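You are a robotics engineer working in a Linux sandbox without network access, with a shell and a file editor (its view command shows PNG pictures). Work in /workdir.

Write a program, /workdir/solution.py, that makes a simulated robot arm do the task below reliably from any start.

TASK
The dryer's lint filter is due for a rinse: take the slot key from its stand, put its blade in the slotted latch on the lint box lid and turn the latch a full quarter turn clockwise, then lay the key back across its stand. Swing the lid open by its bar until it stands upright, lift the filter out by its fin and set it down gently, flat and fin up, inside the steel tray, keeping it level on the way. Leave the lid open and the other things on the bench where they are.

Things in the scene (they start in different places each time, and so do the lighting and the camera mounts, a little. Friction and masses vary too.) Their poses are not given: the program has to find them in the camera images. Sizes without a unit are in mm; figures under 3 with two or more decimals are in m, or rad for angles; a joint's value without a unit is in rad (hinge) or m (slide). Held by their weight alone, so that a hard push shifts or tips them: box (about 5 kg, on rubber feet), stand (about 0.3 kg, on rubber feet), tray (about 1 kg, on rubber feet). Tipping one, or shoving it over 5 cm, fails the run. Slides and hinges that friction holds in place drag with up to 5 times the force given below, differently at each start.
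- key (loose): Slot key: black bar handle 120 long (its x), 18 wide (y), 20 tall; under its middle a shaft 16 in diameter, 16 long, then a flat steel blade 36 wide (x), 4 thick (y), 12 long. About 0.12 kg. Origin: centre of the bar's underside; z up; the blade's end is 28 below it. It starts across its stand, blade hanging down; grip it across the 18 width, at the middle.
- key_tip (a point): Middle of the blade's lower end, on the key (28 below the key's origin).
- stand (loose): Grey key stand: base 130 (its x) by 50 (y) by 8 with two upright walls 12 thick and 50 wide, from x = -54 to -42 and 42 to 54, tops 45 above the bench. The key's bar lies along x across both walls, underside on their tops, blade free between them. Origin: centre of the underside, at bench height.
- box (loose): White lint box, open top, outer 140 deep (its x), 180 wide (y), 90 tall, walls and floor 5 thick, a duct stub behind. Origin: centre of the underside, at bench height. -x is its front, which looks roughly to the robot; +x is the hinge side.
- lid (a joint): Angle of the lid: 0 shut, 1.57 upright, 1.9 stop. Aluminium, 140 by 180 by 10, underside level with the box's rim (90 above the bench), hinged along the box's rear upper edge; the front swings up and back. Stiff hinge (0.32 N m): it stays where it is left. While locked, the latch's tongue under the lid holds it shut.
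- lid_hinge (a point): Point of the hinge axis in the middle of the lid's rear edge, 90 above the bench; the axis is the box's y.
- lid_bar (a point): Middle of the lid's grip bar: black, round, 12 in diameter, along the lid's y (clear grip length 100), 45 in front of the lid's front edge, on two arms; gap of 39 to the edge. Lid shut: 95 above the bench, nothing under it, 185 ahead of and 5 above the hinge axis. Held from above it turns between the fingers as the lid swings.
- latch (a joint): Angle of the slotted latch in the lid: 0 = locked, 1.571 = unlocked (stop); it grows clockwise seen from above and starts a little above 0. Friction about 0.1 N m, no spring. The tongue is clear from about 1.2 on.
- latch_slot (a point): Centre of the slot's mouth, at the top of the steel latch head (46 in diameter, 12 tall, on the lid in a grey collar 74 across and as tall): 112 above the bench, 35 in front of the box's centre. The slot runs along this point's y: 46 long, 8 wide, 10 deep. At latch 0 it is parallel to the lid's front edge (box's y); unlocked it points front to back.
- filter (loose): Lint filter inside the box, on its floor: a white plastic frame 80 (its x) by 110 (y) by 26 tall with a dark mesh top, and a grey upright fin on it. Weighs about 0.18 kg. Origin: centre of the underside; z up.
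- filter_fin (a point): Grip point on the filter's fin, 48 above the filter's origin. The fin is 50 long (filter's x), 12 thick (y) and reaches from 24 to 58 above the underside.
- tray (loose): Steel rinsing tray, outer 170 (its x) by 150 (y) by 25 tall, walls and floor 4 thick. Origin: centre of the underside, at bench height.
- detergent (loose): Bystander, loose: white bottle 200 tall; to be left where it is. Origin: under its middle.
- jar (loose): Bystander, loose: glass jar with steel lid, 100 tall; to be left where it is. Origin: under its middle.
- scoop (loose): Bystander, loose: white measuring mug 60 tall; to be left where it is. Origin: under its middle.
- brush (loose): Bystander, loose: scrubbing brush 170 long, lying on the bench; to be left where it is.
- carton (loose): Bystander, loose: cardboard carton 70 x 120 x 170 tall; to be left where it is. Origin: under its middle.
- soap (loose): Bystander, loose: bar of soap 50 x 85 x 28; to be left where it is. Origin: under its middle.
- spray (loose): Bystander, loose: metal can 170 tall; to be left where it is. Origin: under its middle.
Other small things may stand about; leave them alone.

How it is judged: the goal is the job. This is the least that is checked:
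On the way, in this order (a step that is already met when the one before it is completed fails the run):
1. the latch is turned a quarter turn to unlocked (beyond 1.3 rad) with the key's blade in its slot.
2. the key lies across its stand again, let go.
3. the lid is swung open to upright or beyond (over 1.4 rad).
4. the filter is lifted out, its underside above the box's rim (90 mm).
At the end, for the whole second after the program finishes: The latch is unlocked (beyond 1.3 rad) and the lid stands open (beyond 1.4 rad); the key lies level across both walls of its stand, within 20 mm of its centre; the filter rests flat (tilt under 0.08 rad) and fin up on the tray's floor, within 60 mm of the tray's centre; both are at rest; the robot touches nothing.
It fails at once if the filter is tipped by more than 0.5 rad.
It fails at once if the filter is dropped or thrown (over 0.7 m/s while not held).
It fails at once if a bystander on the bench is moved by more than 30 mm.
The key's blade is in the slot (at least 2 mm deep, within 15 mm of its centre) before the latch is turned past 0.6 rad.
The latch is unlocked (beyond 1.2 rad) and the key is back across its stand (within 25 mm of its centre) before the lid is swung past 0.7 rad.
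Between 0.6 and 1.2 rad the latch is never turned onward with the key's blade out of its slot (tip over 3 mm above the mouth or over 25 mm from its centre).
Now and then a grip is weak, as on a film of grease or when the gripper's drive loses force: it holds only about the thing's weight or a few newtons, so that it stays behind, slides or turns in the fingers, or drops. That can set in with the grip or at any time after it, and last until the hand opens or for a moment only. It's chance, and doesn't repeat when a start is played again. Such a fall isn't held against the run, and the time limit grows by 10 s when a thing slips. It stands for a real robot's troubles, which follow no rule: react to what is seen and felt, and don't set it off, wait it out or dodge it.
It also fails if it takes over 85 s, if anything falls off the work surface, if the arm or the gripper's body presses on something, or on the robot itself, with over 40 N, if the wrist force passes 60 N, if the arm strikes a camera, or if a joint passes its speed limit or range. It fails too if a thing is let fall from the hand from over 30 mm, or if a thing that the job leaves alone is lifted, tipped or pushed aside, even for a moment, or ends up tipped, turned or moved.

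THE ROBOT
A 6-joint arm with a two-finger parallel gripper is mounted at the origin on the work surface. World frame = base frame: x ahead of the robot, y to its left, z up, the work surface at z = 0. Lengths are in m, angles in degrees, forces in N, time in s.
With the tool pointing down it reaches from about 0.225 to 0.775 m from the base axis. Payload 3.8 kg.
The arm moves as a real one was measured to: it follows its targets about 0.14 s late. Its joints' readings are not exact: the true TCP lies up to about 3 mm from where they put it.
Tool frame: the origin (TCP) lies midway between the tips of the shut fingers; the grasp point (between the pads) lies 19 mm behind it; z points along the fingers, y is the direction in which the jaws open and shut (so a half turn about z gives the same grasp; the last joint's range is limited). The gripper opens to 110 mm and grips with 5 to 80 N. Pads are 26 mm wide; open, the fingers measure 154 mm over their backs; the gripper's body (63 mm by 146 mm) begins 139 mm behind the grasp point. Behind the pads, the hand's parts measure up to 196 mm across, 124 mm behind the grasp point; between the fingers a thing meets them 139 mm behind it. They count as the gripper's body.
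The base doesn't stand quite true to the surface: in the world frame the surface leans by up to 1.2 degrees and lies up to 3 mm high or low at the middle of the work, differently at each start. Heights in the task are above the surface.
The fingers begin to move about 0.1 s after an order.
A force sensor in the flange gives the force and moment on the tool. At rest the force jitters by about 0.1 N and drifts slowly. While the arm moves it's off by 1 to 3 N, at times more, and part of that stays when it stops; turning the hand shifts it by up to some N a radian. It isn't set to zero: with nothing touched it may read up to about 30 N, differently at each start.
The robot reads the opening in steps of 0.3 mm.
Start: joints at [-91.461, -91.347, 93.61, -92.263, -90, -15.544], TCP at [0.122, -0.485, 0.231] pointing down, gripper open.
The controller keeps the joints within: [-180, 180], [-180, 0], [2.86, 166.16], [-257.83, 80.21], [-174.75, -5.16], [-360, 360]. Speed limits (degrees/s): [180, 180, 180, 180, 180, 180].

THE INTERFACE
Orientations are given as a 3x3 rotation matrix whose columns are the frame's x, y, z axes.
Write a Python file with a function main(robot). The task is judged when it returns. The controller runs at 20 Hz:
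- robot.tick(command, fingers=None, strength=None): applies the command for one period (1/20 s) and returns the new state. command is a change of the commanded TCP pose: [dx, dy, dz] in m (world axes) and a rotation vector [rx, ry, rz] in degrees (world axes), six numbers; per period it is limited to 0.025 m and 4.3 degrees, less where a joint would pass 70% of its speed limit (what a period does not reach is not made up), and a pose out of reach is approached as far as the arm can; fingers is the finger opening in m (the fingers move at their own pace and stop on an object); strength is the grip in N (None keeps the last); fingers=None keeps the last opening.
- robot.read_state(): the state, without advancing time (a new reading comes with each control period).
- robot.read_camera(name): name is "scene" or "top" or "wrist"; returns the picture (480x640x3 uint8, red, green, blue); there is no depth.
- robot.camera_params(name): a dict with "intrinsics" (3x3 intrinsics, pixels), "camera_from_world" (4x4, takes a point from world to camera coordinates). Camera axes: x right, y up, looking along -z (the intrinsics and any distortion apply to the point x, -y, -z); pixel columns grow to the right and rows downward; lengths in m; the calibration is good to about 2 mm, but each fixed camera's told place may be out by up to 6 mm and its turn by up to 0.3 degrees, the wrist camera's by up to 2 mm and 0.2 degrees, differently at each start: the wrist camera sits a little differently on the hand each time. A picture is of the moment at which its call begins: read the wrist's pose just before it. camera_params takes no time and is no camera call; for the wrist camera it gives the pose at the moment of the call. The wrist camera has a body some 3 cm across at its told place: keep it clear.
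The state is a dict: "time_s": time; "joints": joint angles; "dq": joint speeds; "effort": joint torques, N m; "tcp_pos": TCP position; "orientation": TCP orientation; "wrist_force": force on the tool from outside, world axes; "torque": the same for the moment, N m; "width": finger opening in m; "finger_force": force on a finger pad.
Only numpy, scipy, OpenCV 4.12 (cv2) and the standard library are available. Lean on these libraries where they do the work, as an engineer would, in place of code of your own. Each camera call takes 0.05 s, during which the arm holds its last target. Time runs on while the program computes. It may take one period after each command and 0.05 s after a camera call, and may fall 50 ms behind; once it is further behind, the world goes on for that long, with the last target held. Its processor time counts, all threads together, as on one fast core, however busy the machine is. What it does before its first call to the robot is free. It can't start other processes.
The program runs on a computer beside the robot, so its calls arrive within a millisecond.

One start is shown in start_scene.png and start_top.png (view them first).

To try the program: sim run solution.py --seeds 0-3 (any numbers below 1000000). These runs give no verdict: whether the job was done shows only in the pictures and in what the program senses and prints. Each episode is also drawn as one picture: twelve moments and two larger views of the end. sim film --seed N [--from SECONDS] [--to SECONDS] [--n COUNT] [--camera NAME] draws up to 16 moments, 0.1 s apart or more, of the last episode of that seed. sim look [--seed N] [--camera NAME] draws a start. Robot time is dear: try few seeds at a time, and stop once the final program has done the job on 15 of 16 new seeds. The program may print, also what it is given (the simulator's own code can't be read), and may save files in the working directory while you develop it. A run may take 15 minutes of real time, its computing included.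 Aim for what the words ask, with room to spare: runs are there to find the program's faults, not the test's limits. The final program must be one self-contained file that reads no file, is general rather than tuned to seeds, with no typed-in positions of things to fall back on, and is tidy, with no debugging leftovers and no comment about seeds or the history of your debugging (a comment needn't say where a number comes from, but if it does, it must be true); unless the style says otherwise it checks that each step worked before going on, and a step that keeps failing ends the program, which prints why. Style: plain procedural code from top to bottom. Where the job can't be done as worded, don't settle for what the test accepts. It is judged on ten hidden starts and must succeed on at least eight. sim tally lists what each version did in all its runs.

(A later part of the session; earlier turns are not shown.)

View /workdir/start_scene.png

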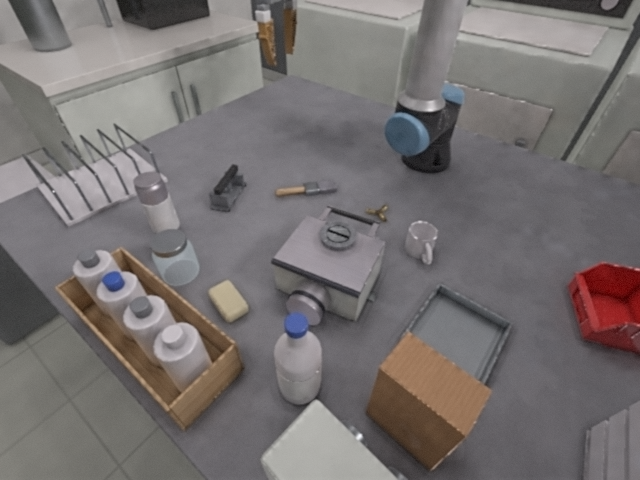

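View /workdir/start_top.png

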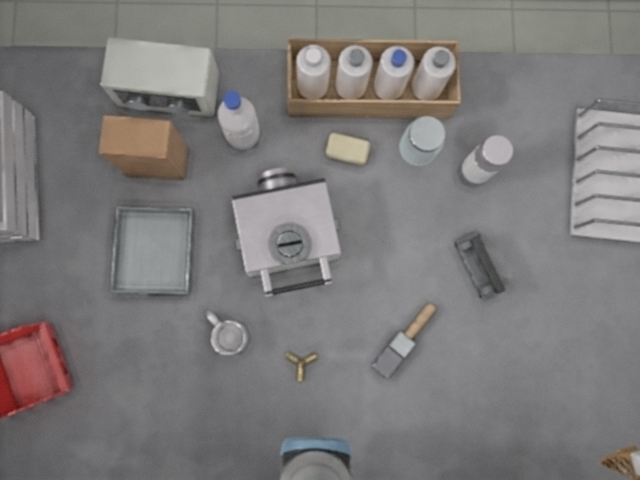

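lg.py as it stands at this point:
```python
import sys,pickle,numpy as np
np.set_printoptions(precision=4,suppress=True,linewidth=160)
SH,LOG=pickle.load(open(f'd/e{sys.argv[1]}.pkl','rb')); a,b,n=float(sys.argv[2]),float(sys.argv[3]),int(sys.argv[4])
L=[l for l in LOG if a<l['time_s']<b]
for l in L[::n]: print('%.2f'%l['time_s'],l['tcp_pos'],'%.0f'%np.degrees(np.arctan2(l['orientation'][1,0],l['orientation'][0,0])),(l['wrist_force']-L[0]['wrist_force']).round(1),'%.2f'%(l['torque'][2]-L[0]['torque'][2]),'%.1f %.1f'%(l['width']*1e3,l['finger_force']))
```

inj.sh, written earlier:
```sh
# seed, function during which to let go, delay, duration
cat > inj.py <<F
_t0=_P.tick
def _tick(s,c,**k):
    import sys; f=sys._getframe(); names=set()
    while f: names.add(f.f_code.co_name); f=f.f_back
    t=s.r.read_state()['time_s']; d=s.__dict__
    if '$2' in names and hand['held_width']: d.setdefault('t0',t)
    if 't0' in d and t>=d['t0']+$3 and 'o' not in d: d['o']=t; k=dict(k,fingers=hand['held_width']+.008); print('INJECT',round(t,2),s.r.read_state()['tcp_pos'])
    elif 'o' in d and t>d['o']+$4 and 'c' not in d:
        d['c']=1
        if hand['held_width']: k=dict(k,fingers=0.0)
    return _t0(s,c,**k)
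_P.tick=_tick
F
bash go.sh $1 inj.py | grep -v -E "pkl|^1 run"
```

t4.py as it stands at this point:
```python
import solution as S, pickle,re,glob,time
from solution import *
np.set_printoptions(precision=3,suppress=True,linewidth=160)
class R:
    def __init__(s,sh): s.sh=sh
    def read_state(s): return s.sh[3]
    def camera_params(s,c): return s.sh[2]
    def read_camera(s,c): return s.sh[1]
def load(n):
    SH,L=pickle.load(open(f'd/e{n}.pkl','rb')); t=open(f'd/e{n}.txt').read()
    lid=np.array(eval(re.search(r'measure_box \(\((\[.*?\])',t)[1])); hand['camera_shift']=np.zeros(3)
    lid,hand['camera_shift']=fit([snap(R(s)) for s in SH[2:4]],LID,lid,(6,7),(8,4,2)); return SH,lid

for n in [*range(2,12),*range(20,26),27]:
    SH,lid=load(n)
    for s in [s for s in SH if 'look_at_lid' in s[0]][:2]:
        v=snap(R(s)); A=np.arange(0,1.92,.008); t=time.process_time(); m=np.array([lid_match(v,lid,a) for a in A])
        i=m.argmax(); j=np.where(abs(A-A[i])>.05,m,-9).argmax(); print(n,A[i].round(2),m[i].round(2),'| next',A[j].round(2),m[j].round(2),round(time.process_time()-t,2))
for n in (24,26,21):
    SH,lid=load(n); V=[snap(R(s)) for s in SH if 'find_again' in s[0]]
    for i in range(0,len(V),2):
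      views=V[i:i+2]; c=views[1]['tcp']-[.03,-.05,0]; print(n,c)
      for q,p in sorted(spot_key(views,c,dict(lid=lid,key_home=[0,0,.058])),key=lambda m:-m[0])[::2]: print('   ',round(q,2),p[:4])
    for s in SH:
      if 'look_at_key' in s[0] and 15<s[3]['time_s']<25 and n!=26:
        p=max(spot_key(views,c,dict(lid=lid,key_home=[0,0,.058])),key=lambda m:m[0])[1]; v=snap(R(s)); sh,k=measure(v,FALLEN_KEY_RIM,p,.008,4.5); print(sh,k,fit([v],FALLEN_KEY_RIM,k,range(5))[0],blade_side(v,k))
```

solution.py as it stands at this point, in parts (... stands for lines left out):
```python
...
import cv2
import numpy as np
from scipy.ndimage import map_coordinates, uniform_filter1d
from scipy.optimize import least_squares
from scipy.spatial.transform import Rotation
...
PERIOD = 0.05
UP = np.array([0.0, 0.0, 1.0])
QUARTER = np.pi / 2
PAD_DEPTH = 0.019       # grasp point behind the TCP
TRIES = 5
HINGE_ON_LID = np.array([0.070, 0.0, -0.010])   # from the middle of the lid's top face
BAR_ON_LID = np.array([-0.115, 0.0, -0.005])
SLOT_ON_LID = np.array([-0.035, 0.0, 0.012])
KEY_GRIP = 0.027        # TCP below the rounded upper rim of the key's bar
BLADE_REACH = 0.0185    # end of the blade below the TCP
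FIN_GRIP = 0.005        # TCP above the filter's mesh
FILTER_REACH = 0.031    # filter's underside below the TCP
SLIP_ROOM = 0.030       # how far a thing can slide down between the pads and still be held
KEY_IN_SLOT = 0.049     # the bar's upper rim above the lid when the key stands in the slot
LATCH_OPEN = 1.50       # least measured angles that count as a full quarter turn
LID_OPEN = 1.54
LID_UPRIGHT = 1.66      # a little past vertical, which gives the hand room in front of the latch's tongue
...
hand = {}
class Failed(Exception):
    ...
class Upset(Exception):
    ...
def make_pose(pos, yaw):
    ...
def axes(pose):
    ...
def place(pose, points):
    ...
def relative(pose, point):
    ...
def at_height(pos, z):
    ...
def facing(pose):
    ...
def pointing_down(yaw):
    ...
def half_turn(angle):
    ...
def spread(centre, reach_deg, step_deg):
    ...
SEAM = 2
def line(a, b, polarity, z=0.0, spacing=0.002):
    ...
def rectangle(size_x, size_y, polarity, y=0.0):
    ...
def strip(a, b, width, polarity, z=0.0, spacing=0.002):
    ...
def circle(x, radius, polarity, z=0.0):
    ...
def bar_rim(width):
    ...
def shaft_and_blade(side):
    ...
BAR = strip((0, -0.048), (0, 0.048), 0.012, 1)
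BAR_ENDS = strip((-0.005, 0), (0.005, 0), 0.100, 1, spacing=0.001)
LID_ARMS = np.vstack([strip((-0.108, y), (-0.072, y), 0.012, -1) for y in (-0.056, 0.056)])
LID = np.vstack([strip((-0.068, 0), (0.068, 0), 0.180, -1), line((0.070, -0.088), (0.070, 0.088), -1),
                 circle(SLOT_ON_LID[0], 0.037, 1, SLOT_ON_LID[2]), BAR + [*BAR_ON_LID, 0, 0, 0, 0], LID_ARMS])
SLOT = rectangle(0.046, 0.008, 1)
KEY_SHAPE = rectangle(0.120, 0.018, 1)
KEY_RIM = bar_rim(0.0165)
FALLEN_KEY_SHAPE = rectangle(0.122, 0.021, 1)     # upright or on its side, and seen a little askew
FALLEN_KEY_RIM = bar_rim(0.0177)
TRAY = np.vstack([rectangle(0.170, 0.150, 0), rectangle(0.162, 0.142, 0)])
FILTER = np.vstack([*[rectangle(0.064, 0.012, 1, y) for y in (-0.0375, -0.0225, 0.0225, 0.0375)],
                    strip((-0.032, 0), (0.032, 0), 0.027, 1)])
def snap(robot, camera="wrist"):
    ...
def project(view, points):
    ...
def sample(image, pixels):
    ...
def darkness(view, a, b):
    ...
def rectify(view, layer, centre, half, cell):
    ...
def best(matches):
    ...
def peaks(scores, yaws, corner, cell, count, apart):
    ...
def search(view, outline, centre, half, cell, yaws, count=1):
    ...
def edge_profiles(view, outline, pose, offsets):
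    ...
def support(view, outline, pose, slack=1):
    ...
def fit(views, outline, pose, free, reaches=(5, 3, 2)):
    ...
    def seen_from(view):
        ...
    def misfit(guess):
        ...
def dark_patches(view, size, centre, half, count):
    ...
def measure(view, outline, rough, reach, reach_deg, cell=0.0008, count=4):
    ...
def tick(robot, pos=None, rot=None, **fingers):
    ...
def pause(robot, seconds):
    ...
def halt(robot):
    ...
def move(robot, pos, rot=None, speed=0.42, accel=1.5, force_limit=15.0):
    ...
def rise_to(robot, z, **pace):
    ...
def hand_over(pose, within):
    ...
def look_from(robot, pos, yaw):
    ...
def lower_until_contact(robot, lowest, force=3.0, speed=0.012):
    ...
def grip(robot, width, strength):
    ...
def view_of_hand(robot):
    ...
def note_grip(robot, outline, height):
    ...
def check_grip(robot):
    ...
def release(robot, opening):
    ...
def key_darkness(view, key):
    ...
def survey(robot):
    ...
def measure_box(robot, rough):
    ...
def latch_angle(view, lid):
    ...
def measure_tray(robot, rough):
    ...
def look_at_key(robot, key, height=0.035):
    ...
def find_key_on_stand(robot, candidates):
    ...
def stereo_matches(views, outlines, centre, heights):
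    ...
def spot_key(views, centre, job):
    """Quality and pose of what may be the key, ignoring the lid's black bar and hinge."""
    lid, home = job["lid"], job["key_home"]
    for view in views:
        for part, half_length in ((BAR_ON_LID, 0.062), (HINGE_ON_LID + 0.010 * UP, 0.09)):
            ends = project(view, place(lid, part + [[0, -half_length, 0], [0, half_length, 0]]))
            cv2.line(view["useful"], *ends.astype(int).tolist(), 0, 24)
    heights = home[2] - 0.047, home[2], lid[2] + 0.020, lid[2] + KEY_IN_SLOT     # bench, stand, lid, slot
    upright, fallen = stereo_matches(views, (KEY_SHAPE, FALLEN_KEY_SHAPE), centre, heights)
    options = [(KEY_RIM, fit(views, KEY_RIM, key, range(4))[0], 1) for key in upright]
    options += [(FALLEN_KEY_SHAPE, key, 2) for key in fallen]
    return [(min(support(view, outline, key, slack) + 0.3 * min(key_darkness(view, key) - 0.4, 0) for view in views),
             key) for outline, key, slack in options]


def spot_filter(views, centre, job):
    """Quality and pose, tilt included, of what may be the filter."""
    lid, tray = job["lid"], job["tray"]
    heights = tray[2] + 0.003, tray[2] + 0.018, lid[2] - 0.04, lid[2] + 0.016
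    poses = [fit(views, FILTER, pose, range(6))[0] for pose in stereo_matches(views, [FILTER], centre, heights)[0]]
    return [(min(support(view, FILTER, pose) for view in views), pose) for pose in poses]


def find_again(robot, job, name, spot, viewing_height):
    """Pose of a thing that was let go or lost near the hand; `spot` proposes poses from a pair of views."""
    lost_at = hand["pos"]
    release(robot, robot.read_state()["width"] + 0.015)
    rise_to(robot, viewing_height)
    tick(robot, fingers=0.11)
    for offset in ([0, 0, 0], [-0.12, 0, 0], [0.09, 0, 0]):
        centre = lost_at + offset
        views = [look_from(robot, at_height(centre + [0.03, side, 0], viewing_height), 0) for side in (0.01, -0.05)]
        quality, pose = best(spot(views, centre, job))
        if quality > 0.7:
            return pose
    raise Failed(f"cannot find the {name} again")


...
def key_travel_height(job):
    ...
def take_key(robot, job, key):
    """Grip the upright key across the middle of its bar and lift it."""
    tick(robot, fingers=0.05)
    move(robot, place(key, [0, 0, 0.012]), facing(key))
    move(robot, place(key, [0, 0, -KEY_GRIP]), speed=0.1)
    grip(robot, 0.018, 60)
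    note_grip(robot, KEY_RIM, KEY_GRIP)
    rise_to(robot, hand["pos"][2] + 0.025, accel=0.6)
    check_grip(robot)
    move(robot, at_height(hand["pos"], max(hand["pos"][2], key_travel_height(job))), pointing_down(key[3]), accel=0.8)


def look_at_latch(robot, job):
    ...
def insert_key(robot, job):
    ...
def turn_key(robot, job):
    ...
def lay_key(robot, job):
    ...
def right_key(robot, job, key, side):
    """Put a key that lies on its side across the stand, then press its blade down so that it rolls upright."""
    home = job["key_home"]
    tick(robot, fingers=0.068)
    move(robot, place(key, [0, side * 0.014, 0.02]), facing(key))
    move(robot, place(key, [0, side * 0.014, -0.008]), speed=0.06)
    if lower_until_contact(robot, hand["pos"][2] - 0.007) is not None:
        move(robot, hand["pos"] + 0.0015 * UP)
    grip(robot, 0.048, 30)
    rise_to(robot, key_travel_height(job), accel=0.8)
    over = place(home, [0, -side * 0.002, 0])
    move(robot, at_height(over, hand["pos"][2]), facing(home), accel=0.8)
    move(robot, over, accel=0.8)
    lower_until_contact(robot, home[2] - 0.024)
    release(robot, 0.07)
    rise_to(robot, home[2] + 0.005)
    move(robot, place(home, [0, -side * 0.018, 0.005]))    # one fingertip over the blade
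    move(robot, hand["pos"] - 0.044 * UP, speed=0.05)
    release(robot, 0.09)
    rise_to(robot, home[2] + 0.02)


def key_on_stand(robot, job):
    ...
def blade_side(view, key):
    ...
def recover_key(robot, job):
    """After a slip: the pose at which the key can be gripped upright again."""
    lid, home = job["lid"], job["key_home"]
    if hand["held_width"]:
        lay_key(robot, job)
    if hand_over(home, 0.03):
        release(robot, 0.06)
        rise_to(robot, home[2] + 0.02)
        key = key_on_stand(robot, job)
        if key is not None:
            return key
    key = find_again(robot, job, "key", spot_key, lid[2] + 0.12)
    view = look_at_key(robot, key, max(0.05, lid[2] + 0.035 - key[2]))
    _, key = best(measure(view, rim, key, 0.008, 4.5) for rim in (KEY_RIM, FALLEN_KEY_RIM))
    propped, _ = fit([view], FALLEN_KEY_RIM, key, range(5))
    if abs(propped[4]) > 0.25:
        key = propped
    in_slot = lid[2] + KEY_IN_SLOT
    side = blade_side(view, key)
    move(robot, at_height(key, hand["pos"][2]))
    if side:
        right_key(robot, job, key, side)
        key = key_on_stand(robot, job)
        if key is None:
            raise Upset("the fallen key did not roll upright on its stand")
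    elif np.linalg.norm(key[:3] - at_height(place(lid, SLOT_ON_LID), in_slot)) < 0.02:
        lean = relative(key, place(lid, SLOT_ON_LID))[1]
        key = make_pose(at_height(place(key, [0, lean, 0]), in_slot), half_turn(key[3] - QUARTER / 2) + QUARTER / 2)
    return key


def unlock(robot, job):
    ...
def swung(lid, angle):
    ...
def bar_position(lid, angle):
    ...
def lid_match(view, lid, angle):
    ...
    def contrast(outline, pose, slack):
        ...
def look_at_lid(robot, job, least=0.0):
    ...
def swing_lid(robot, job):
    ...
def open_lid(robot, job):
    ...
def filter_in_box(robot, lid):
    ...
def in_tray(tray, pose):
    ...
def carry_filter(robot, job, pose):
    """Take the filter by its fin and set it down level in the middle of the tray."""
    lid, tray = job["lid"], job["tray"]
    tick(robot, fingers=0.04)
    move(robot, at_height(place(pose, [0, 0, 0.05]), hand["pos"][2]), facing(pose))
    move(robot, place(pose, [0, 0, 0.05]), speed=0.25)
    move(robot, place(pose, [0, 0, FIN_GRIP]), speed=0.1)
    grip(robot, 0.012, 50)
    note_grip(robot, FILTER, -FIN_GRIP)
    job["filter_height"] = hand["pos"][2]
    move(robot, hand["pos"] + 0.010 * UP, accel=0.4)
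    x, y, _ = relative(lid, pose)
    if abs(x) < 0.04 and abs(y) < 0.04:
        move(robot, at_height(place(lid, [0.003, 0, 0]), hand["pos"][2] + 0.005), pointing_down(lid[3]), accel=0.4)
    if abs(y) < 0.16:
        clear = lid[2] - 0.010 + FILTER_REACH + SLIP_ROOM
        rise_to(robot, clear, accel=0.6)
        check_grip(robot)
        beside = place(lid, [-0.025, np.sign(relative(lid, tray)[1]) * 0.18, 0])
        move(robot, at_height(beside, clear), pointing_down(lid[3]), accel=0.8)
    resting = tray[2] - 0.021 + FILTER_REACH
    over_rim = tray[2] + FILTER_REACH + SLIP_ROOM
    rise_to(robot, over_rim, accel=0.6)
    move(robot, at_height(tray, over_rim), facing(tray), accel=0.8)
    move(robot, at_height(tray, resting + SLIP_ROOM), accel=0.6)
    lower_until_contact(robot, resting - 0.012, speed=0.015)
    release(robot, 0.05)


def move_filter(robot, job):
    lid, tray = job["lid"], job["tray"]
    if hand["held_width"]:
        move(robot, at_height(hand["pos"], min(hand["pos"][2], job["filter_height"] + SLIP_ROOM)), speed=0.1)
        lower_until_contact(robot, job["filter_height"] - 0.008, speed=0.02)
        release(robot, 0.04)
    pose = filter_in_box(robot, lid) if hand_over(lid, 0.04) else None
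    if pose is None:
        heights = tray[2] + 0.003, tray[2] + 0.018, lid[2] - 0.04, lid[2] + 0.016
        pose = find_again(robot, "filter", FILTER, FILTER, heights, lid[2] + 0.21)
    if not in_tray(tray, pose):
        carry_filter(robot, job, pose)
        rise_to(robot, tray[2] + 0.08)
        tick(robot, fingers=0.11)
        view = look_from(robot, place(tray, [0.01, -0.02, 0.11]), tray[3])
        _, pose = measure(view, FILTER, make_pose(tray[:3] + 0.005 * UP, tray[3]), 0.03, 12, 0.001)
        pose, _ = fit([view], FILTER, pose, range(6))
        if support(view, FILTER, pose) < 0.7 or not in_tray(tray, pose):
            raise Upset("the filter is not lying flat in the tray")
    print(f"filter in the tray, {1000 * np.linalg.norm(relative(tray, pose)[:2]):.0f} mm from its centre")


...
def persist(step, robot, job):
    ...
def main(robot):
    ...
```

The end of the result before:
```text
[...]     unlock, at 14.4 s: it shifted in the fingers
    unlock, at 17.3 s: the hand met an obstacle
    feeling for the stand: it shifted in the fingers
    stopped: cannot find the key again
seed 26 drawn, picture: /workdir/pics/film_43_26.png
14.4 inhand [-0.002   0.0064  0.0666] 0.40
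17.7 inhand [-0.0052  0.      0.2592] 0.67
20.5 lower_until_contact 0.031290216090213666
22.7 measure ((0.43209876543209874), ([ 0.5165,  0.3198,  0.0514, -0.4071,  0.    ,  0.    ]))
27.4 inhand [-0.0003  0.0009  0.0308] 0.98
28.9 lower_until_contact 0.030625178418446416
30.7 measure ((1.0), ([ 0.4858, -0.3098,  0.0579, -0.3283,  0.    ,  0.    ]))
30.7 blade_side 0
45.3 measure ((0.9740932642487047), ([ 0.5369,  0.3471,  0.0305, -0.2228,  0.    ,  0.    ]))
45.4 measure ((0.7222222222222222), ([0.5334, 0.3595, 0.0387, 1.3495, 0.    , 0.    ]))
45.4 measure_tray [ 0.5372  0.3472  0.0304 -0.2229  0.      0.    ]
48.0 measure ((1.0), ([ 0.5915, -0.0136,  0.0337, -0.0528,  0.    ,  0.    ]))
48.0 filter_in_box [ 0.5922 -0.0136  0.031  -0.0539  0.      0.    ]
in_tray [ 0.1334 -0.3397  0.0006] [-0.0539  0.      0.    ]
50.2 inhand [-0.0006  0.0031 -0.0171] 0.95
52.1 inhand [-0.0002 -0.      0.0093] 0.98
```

```bash
cd /workdir; python3 - <<'E'
s=open('c_task.py').read()
s=s.replace('''        heights = tray[2] + 0.003, tray[2] + 0.018, lid[2] - 0.04, lid[2] + 0.016
        pose = find_again(robot, "filter", FILTER, FILTER, heights, lid[2] + 0.21)''','''        pose = find_again(robot, job, "filter", spot_filter, lid[2] + 0.21)''')
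s=s.replace("upright, fallen = stereo_matches(views, (KEY_SHAPE, FALLEN_KEY_SHAPE)","fallen, upright = stereo_matches(views, (FALLEN_KEY_SHAPE, KEY_SHAPE)")
open('c_task.py','w').write(s)
import pickle,numpy as np,cv2
SH,L=pickle.load(open('d/e26.pkl','rb')); im=[s[1][...,::-1] for s in SH if s[3]['time_s']>14][:6]
cv2.imwrite('m.png',np.vstack([np.hstack(im[:3]),np.hstack(im[3:])]))
E
cat a_head.py b_mot.py c_task.py > solution.py; python3 t4.py | tail -n +22 | grep -A2 -E "^(2[0-9] |[01]\.)"; python3 lg.py 26 13.7 15.2 2; python3 lg.py 27 10.4 11.1 1
```

View /workdir/m.png

```text
0.9259259259259259 [ 0.519 -0.18   0.009 -0.034  0.     0.   ] [ 0.519 -0.18   0.011 -0.035  0.075  0.   ] -1
26 [0.57  0.291 0.217]
    0.98 [ 0.648  0.334  0.009 -1.   ]
    0.98 [ 0.648  0.334  0.009 -1.001]
--
26 [0.45  0.291 0.217]
    0.43 [ 0.51   0.32   0.007 -0.396]
    0.43 [ 0.506  0.305 -0.004 -0.4  ]
--
26 [0.66  0.291 0.217]
    0.97 [ 0.648  0.334  0.007 -1.007]
    0.97 [ 0.648  0.334  0.007 -1.007]
--
21 [0.564 0.017 0.219]
    0.97 [0.564 0.017 0.146 0.51 ]
    0.82 [0.565 0.016 0.133 0.511]
--
0.8395061728395061 [0.563 0.017 0.147 0.5   0.    0.   ] [ 0.562  0.016  0.145  0.51  -0.083  0.   ] 0
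13.74 [0.5411 0.0799 0.1576] 50 [0. 0. 0.] 0.00 15.7 60.0
13.84 [0.5424 0.0558 0.1576] 57 [-0.5  0.2  1.3] -0.01 15.7 60.0
13.94 [0.5435 0.0336 0.1575] 64 [-0.3  0.8  0.4] -0.02 15.7 60.0
14.04 [0.5447 0.0139 0.1576] 69 [-0.5  0.8  1.7] -0.02 22.5 0.0
14.14 [ 0.5455 -0.0027  0.1576] 74 [-0.4 -0.2  2.6] 0.00 23.4 0.0
14.24 [ 0.5462 -0.0157  0.1576] 78 [0.7 2.  1.3] -0.03 23.8 0.2
14.34 [ 0.5466 -0.0246  0.1576] 80 [0.3 0.2 1.2] -0.06 23.8 0.2
14.49 [ 0.5469 -0.0296  0.1576] 82 [-0.5  0.2  1.9] -0.07 23.8 0.4
14.59 [ 0.5468 -0.028   0.1576] 81 [-0.5 -0.5  2.8] -0.07 23.8 0.3
14.69 [ 0.5465 -0.0222  0.1576] 80 [-0.4 -0.3  2.7] -0.04 23.8 0.4
14.79 [ 0.546  -0.0119  0.1577] 77 [-0.1 -0.9  2.8] -0.04 23.8 0.6
14.89 [0.5452 0.0024 0.1577] 73 [-1.5 -1.1  1.7] -0.04 18.0 59.7
14.99 [0.5442 0.0201 0.1576] 67 [-0.1 -0.6  1. ] -0.03 18.0 59.6
15.09 [0.5431 0.0406 0.1575] 62 [ 0.2 -0.5  0.7] -0.03 18.0 59.6
15.19 [0.5419 0.0635 0.1575] 55 [-0.8  0.5  2.1] 0.03 18.0 59.6
10.43 [ 0.4858 -0.3091  0.032 ] -19 [0. 0. 0.] 0.00 50.1 0.0
10.47 [ 0.4858 -0.3092  0.0316] -19 [ 0.  -0.7 -0.2] -0.03 50.1 0.0
10.53 [ 0.4859 -0.3092  0.0314] -19 [ 0.  -0.8 -0.5] 0.01 40.8 0.0
10.57 [ 0.4859 -0.3092  0.0313] -19 [ 0.  -0.7 -0.6] -0.02 24.1 0.0
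10.62 [ 0.4859 -0.3092  0.0313] -19 [ 0.2 -0.6  0.6] 0.01 15.7 60.0
10.68 [ 0.4859 -0.3092  0.0313] -19 [-0.3 -0.6  1. ] -0.02 15.7 60.0
10.72 [ 0.4859 -0.3092  0.0313] -19 [-0.5 -0.2  0.9] 0.02 15.7 60.0
10.78 [ 0.4859 -0.3092  0.0313] -19 [-0.6 -0.4  0.9] -0.00 15.7 60.0
10.82 [ 0.4859 -0.3092  0.0313] -19 [-0.3 -0.5  0.4] -0.01 16.4 17.7
10.88 [ 0.4859 -0.3092  0.0313] -19 [-0.4 -0.6  0.8] -0.03 16.7 13.2
10.93 [ 0.4859 -0.3092  0.0313] -19 [-0.4 -0.9  0.6] -0.00 17.0 12.7
10.97 [ 0.4859 -0.3092  0.0313] -19 [-0.3 -0.5  0.5] 0.01 17.0 12.7
11.03 [ 0.4859 -0.3092  0.0313] -19 [-0.  -0.7 -0.2] 0.00 26.0 0.0
11.07 [ 0.4859 -0.3092  0.0313] -19 [-0.4 -0.5  0.3] -0.01 42.7 0.0
```

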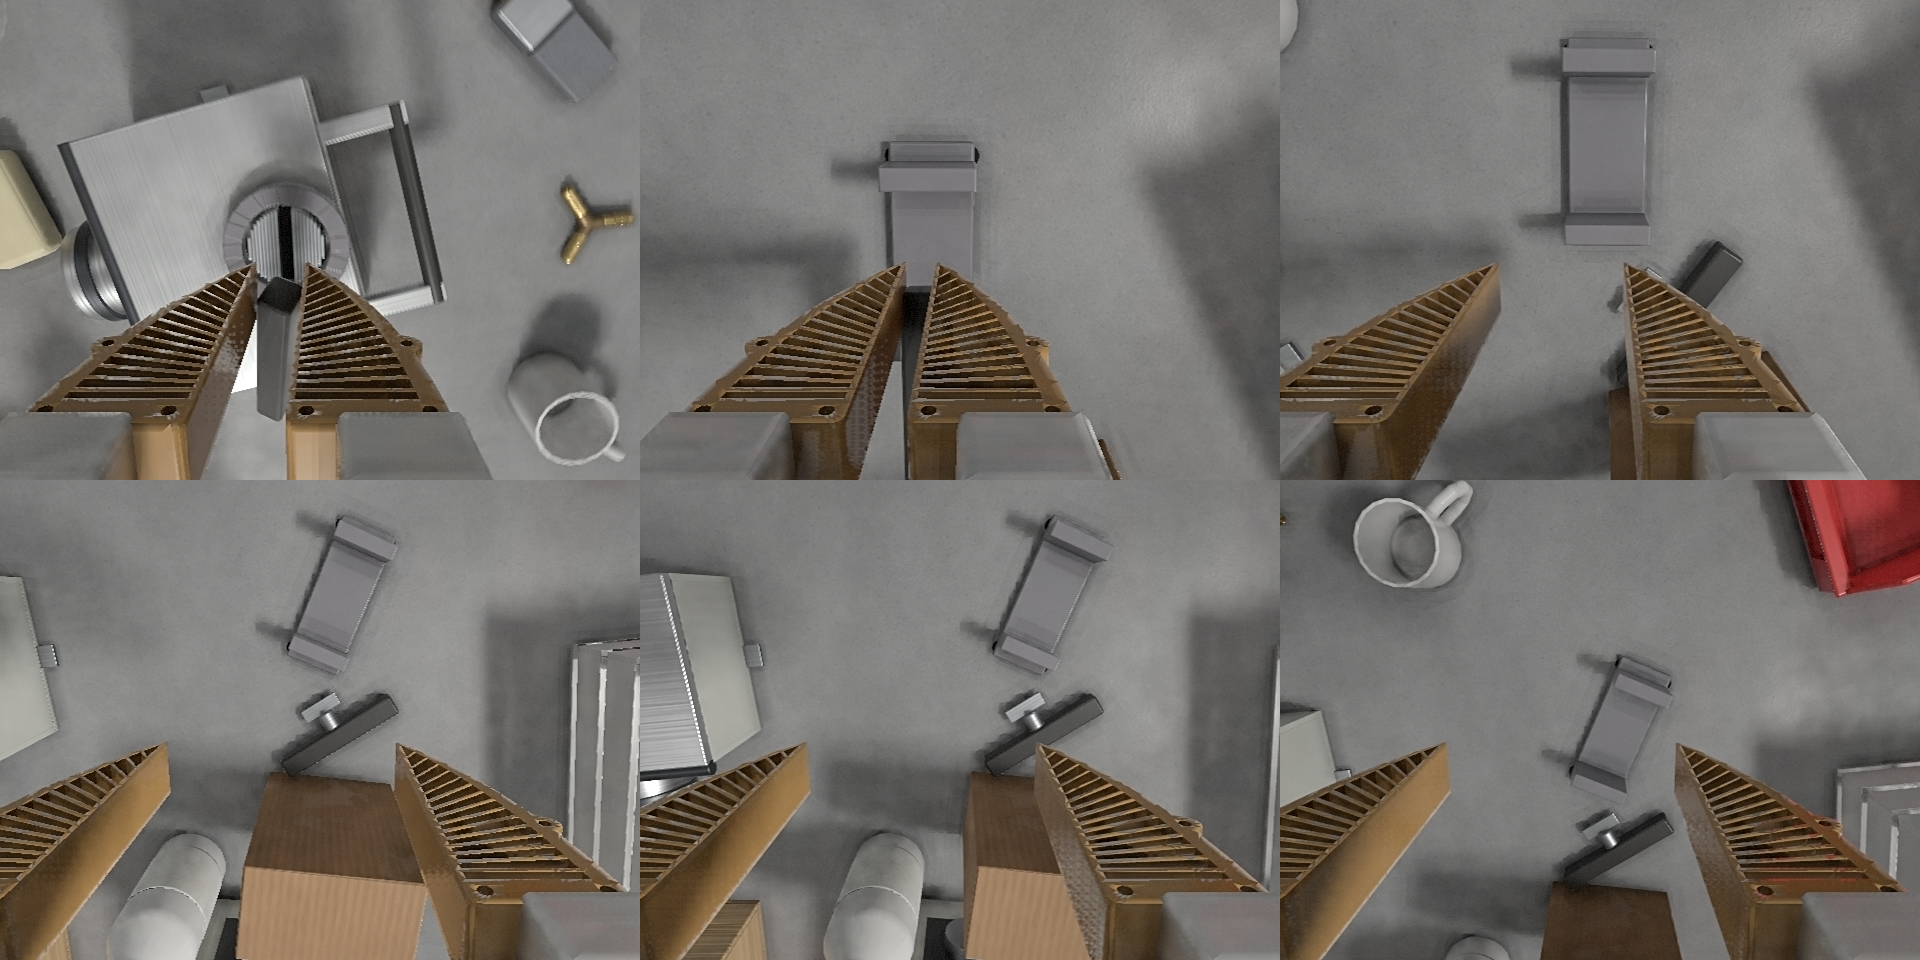

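```bash
cd /workdir; sed -i "s/+.008)/+.03)/" inj.sh; bash inj.sh 26 insert_key 1.6 0.4; bash inj.sh 27 carry_filter 3.1 0.4; bash inj.sh 28 carry_filter 2.4 0.4;  sed -n 8,20p d/e26.txt; tail -8 d/e27.txt; tail -8 d/e28.txt
```

```text
seed 26: stopped at 23.14 s: the force at the wrist passed 60 N (23.14 s, 3.12 s of it while the program computed)
  peaks (forces smoothed over 0.04 s; joint_speed as a share of its limit): {'wrist_N': 60.64, 'joint_speed': 0.59}
    INJECT 13.91 [0.5435 0.0336 0.1575]
    unlock, at 14.4 s: it shifted in the fingers
    unlock, at 14.6 s: it slipped out of the fingers
seed 26 drawn, picture: /workdir/pics/film_44_26.png
seed 27: ran (66.68 s, 3.33 s of it while the program computed)
  peaks (forces smoothed over 0.04 s; joint_speed as a share of its limit): {'wrist_N': 13.8, 'joint_speed': 0.43}
    latch at 1.57 rad, key back on its stand
    lid at 1.62 rad
    INJECT 49.37 [0.5796 0.1583 0.1508]
    move_filter, at 50.1 s: it slipped out of the fingers
    filter in the tray, 1 mm from its centre
seed 27 drawn, picture: /workdir/pics/film_45_27.png
seed 28: ran (79.39 s, 6.69 s of it while the program computed)
  peaks (forces smoothed over 0.04 s; joint_speed as a share of its limit): {'wrist_N': 14.36, 'joint_speed': 0.55}
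    unlock, at 14.4 s: it shifted in the fingers
    feeling for the stand: it shifted in the fingers
    latch at 1.57 rad, key back on its stand
    lid at 1.65 rad
    move_filter, at 58.7 s: the fingers do not build up their force
    INJECT 65.34 [0.6054 0.1091 0.1519]
    move_filter, at 66.1 s: it slipped out of the fingers
    stopped: cannot find the filter again
seed 28 drawn, picture: /workdir/pics/film_46_28.png
14.4 inhand [-0.0029  0.0085  0.1506] 0.28
20.0 find_again [ 0.5012 -0.0315  0.0737 -1.5421  0.      0.    ]
22.1 measure ((0.6296296296296297), ([ 0.5006, -0.0291,  0.0756, -1.4796,  0.    ,  0.    ]))
22.1 measure ((0.6419753086419753), ([ 0.5009, -0.0375,  0.0673, -1.4798,  0.    ,  0.    ]))
22.1 blade_side 1
46.2 inhand [-0.0006  0.003  -0.0086] 0.96
48.1 inhand [-0.0003  0.0004 -0.0064] 0.98
54.8 find_again [ 0.5814  0.1649  0.0293 -0.0265 -0.0203  0.0066]
in_tray [ 0.0835 -0.1679 -0.0011] [-0.0265 -0.0203  0.0066]
58.2 inhand [-0.0005  0.0019  0.0125] 0.96
63.4 lower_until_contact 0.04107713439206698
65.3 measure ((1.0), ([ 0.5363,  0.3476,  0.037 , -0.2271,  0.    ,  0.    ]))
in_tray [-0.001   0.0002  0.0065] [-0.2264 -0.0072  0.0166]
56.5 measure ((1.0), ([ 0.6029,  0.0393,  0.035 , -0.2609,  0.    ,  0.    ]))
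56.5 filter_in_box [ 0.6036  0.0391  0.0322 -0.2609  0.      0.    ]
in_tray [ 0.0724 -0.3035  0.0052] [-0.2609  0.      0.    ]
60.7 measure ((1.0), ([ 0.6028,  0.0388,  0.035 , -0.262 ,  0.    ,  0.    ]))
60.7 filter_in_box [ 0.6035  0.0387  0.0322 -0.2619  0.      0.    ]
in_tray [ 0.0721 -0.3039  0.0052] [-0.2619  0.      0.    ]
62.9 inhand [-0.0005  0.0029 -0.0284] 0.98
64.7 inhand [ 0.0001  0.     -0.0076] 0.98
```

```bash
cd /workdir; sed -n 5,22p d/e28.txt; python3 lg.py 28 10.8 20 6; python3 - <<'E'
import pickle,numpy as np,cv2
SH,L=pickle.load(open('d/e26.pkl','rb')); a=[s[1][...,::-1] for s in SH if s[3]['time_s']>15][:3]
SH,L=pickle.load(open('d/e28.pkl','rb')); b=[s[1][...,::-1] for s in SH if s[3]['time_s']>14][:3]; c=[s[1][...,::-1] for s in SH if s[3]['time_s']>66][:3]
cv2.imwrite('m.png',np.vstack([np.hstack(x) for x in (a,b,c)]))
E
```

View /workdir/m.png

```text
9.4 find_key_on_stand [ 0.4976 -0.3126  0.0611  0.5148  0.      0.    ]
11.2 inhand [ 0.0002 -0.0007 -0.0118] 0.99
11.7 inhand [-0.0001  0.0004  0.0022] 0.98
14.4 inhand [ 0.0001 -0.0045 -0.0036] 0.94
17.0 inhand [-0.0002 -0.005   0.008 ] 0.93
19.6 lower_until_contact 0.03930956543583848
21.8 measure ((0.9876543209876543), ([ 0.4981, -0.3126,  0.0614,  0.5177,  0.    ,  0.    ]))
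21.8 blade_side 0
21.8 recover_key [ 0.4981 -0.3126  0.0614  0.5177  0.      0.    ]
23.6 inhand [ 0.0001 -0.0005 -0.0098] 0.90
24.1 inhand [ 0.      0.0003 -0.0126] 0.91
26.8 inhand [ 0.0001  0.0007 -0.0215] 0.96
29.2 lower_until_contact 0.12054727405687458
33.6 inhand [-0.0002  0.0013  0.0169] 0.94
34.5 latch_angle 1.573067731079167
37.0 inhand [-0.0001  0.001   0.0114] 0.91
38.5 lower_until_contact 0.03437652012059948
40.3 measure ((0.9615384615384616), ([ 0.4976, -0.3128,  0.061 ,  0.5201,  0.    ,  0.    ]))
10.81 [ 0.4976 -0.3126  0.0342] 29 [0. 0. 0.] 0.00 24.1 0.0
11.11 [ 0.4976 -0.3126  0.0341] 29 [-0.2  0.3  1.4] -0.03 15.7 60.0
11.46 [ 0.4975 -0.3125  0.0411] 29 [ 0.5  1.  -1.3] 0.02 15.7 60.0
11.81 [ 0.4976 -0.3126  0.0585] 29 [ 0.3  0.6 -1.5] 0.02 15.7 60.0
12.11 [ 0.4975 -0.3125  0.0815] 29 [ 0.2  0.9 -2. ] 0.01 15.7 60.0
12.41 [ 0.4977 -0.3127  0.1292] 29 [ 0.2 -0.6 -1.5] 0.02 17.0 11.1
12.71 [ 0.4978 -0.3124  0.1593] 30 [ 0.2  0.1 -0.3] 0.00 14.4 60.0
13.01 [ 0.5023 -0.2874  0.1613] 33 [-0.2 -0.2 -1.6] 0.02 14.4 60.0
13.31 [ 0.5154 -0.2192  0.1614] 41 [ 0.9  0.1 -1.6] 0.03 14.4 60.0
13.61 [ 0.5325 -0.1289  0.1615] 52 [ 0.9  0.5 -1.7] 0.09 14.4 60.0
13.91 [ 0.549  -0.0399  0.1614] 63 [ 0.8  0.5 -1.1] 0.13 14.4 60.0
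14.21 [0.5607 0.0245 0.1614] 71 [ 2.5  1.5 -1.4] 0.13 14.4 60.0
14.56 [0.5636 0.0411 0.1614] 73 [ 1.1  1.  -1.7] 0.14 14.4 60.0
14.86 [0.5562 0.0005 0.1614] 68 [ 2.5  1.8 -2.4] 0.15 14.4 60.0
15.16 [ 0.5419 -0.0778  0.1614] 58 [ 0.   0.8 -0.8] 0.11 14.4 60.0
15.46 [ 0.5247 -0.1702  0.1614] 47 [ 0.8  1.2 -1.4] 0.08 14.4 60.0
15.76 [ 0.509  -0.2537  0.1614] 37 [ 0.1  0.5 -0.6] 0.04 14.4 60.0
16.06 [ 0.4991 -0.3045  0.1614] 30 [ 0.6 -1.2 -0.9] 0.01 14.4 60.0
16.36 [ 0.4977 -0.3126  0.1513] 30 [ 0.6  0.4 -0.5] 0.02 14.4 60.0
16.66 [ 0.4977 -0.3127  0.1099] 29 [ 0.5  0.2 -0.3] 0.00 14.4 60.0
16.96 [ 0.4975 -0.3125  0.0711] 29 [ 0.1  0.2 -2. ] -0.00 14.4 60.0
17.31 [ 0.4975 -0.3125  0.064 ] 29 [ 0.9  0.8 -0.8] 0.02 14.4 60.0
17.61 [ 0.4975 -0.3125  0.0619] 29 [ 0.4  0.  -0.6] 0.00 14.4 60.0
17.91 [ 0.4975 -0.3125  0.0584] 29 [ 0.3  0.5 -0.3] 0.02 14.4 60.0
18.21 [ 0.4975 -0.3125  0.0548] 29 [ 0.9  0.8 -1.1] 0.01 14.4 60.0
18.51 [ 0.4975 -0.3125  0.0512] 29 [ 0.6  1.1 -1.5] 0.02 14.4 60.0
18.81 [ 0.4975 -0.3125  0.0476] 29 [ 0.5  0.3 -1.4] 0.01 14.4 60.0
19.11 [ 0.4975 -0.3125  0.044 ] 29 [-0.2  0.5 -0.8] 0.00 14.4 60.0
19.41 [ 0.4975 -0.3125  0.0404] 29 [ 0.1  0.1 -0.8] 0.01 14.4 60.0
19.71 [ 0.4977 -0.3127  0.0394] 29 [ 0.1 -0.4 -0. ] 0.00 23.4 0.0
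```

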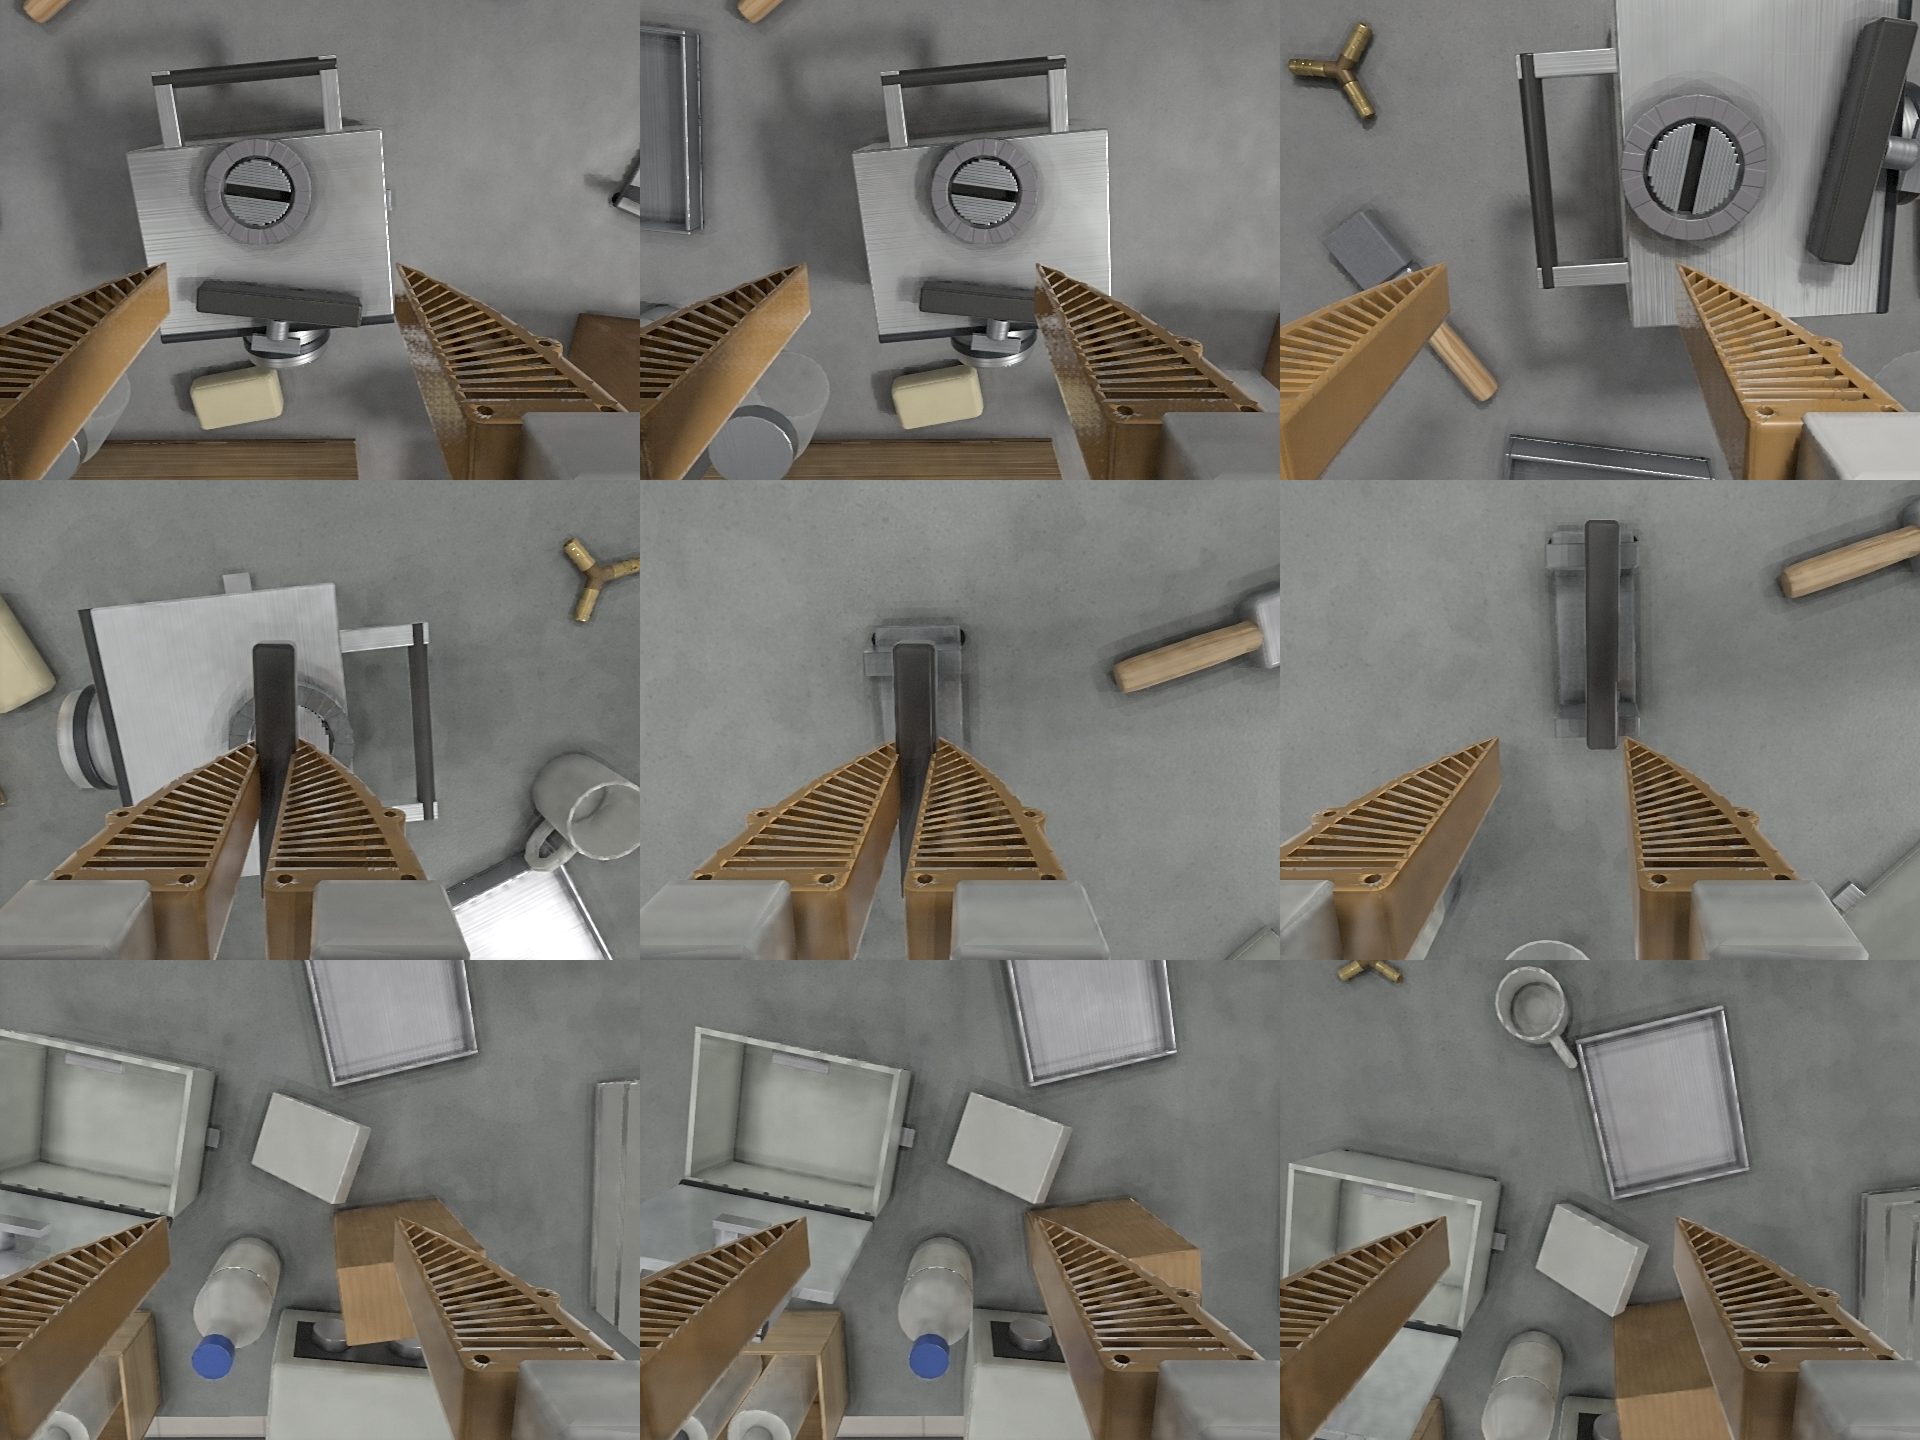

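```bash
cd /workdir; python3 - <<'E'
s=open('c_task.py').read()
a=s.index('    """Quality and pose of what may be the key'); b=s.index("def spot_filter")
s=s[:a]+'''    """Quality and pose of what may be the key, ignoring the lid's black bar and anything inside or under the lid."""
    lid, home = job["lid"], job["key_home"]
    for view in views:
        ends = project(view, place(lid, BAR_ON_LID + [[0, -0.062, 0], [0, 0.062, 0]]))
        cv2.line(view["useful"], *ends.astype(int).tolist(), 0, 24)
    heights = home[2] - 0.047, home[2], lid[2] + 0.020, lid[2] + KEY_IN_SLOT     # bench, stand, lid, slot
    fallen, upright = stereo_matches(views, (FALLEN_KEY_SHAPE, KEY_SHAPE), centre, heights)
    options = [(KEY_RIM, fit(views, KEY_RIM, key, range(4))[0], 1) for key in upright]
    options += [(FALLEN_KEY_SHAPE, key, 3) for key in fallen]
    return [(min(support(view, outline, key, slack) + 0.5 * min(key_darkness(view, key) - 0.4, 0) for view in views),
             key) for outline, key, slack in options
            if key[2] > lid[2] or np.any(np.abs(relative(lid, key)[:2] + [0.025, 0]) > 0.1)]


'''+s[b:]
s=s.replace("if quality > 0.7:","if quality > 0.78:").replace("([0, 0, 0], [-0.12, 0, 0], [0.09, 0, 0])","([0.02, 0, 0], [0.10, 0, 0], [-0.10, 0, 0])")
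s=s.replace('''    _, key = best(measure(view, rim, key, 0.008, 4.5) for rim in (KEY_RIM, FALLEN_KEY_RIM))
''','''    share, key = best(measure(view, rim, key, 0.012, 4.5) for rim in (KEY_RIM, FALLEN_KEY_RIM))
    if share < 0.72:
        raise Upset("what looked like the key does not from close by")
''')
s=s.replace("move(robot, place(key, [0, side * 0.014, 0.02]), facing(key))","move(robot, place(key, [0, side * 0.014, 0.02]), facing(key), speed=0.15)")
s=s.replace('''pointing_down(key[3]), accel=0.8)
''','''pointing_down(key[3]), accel=0.8)
    check_grip(robot)
''')
s=s.replace("place(lid, [-0.025, np.sign","place(lid, [-0.04, np.sign")
open('c_task.py','w').write(s)
E
sed -i 's/for n in (24,26,21)/for n in (24,21,26)/; s/for n in \[\*range(2,12).*/for n in []:/' t4.py; cat a_head.py b_mot.py c_task.py > solution.py; python3 t4.py | grep -A2 -E "^(2[0-9] |[01]\.)"; bash inj.sh 26 insert_key 1.6 0.4; sed -n 8,22p d/e26.txt;  bash inj.sh 29 lay_key 0.05 0.4; sed -n 12,26p d/e29.txt
```

```text
24 [ 0.528 -0.145  0.219]
    0.99 [ 0.519 -0.18   0.012 -0.028]
    0.98 [ 0.519 -0.18   0.01  -0.026]
--
0.9259259259259259 [ 0.519 -0.18   0.009 -0.034  0.     0.   ] [ 0.519 -0.18   0.011 -0.035  0.076  0.   ] -1
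21 [0.564 0.017 0.219]
    0.97 [0.564 0.017 0.146 0.51 ]
    0.92 [0.565 0.016 0.133 0.51 ]
--
0.8395061728395061 [0.563 0.017 0.147 0.5   0.    0.   ] [ 0.562  0.016  0.145  0.51  -0.083  0.   ] 0
26 [ 0.546 -0.015  0.217]
    0.77 [ 0.499 -0.024  0.1   -1.539]
    0.6 [ 0.498 -0.021  0.122 -1.533]
seed 26: stopped at 85.00 s: out of time (85.0 s, 5.05 s of it while the program computed)
  peaks (forces smoothed over 0.04 s; joint_speed as a share of its limit): {'wrist_N': 12.08, 'joint_speed': 0.59}
    INJECT 13.97 [0.5435 0.0336 0.1576]
    unlock, at 14.4 s: it shifted in the fingers
    unlock, at 14.7 s: it slipped out of the fingers
    unlock, at 25.0 s: the fingers stopped at 32.7 mm, not 48 mm
    latch at 1.58 rad, key back on its stand
    lid at 1.63 rad
seed 26 drawn, picture: /workdir/pics/film_47_26.png
12.4 inhand [-0.0001  0.0009  0.0034] 1.00
14.4 inhand [-0.0034  0.0094  0.1506] 0.28
20.0 find_again [ 0.6197 -0.0322  0.1245  1.3372  0.      0.    ]
21.8 measure ((0.9444444444444444), ([ 0.6253, -0.0258,  0.1225,  1.3711,  0.    ,  0.    ]))
21.9 measure ((0.9382716049382716), ([ 0.6253, -0.026 ,  0.1203,  1.3702,  0.    ,  0.    ]))
21.9 blade_side -1
24.4 lower_until_contact None
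30.4 find_again [ 0.6328 -0.0266  0.1012  1.3709  0.      0.    ]
32.3 measure ((1.0), ([ 0.6319, -0.0241,  0.108 ,  1.3773,  0.    ,  0.    ]))
32.4 measure ((1.0), ([ 0.6319, -0.0241,  0.1076,  1.377 ,  0.    ,  0.    ]))
32.4 blade_side -1
34.7 lower_until_contact 0.09702059741892453
40.6 lower_until_contact 0.04130761496615109
44.9 measure ((1.0), ([ 0.5263,  0.3269,  0.0566, -0.392 ,  0.    ,  0.    ]))
44.9 blade_side 0
seed 29: stopped at 85.00 s: out of time (85.0 s, 6.85 s of it while the program computed)
  peaks (forces smoothed over 0.04 s; joint_speed as a share of its limit): {'wrist_N': 11.28, 'joint_speed': 0.45}
    unlock, at 17.5 s: the key gave way in the fingers at the bottom of the slot
    INJECT 35.68 [ 0.5344 -0.0458  0.1603]
    unlock, at 36.4 s: it slipped out of the fingers
    unlock, at 61.8 s: the key is not lying across its stand
    latch at 1.57 rad, key back on its stand
seed 29 drawn, picture: /workdir/pics/film_48_29.png
25.0 measure ((1.0), ([0.525 , 0.0025, 0.1463, 1.3722, 0.    , 0.    ]))
25.0 measure ((0.8827160493827161), ([0.5254, 0.0044, 0.1404, 1.3734, 0.    , 0.    ]))
25.0 blade_side 0
25.5 recover_key [0.524  0.0027 0.1489 1.3722 0.     0.    ]
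27.2 inhand [ 0.0001 -0.0004 -0.0088] 0.99
27.8 inhand [-0.0001  0.0006 -0.0025] 1.00
28.2 inhand [-0.0001  0.0006 -0.0013] 1.00
28.4 inhand [-0.0002  0.0011  0.007 ] 1.00
30.6 lower_until_contact 0.12179597329700312
34.7 inhand [0.0002 0.0007 0.0123] 0.98
35.6 latch_angle 1.5737980888943954
40.9 find_again [ 0.5202 -0.1691  0.0089  0.0488  0.      0.    ]
41.9 measure ((0.7839506172839507), ([ 0.5193, -0.1668,  0.0168,  0.0759,  0.    ,  0.    ]))
42.0 measure ((0.9012345679012346), ([ 0.5194, -0.1692,  0.0172,  0.0477,  0.    ,  0.    ]))
42.0 blade_side -1
```

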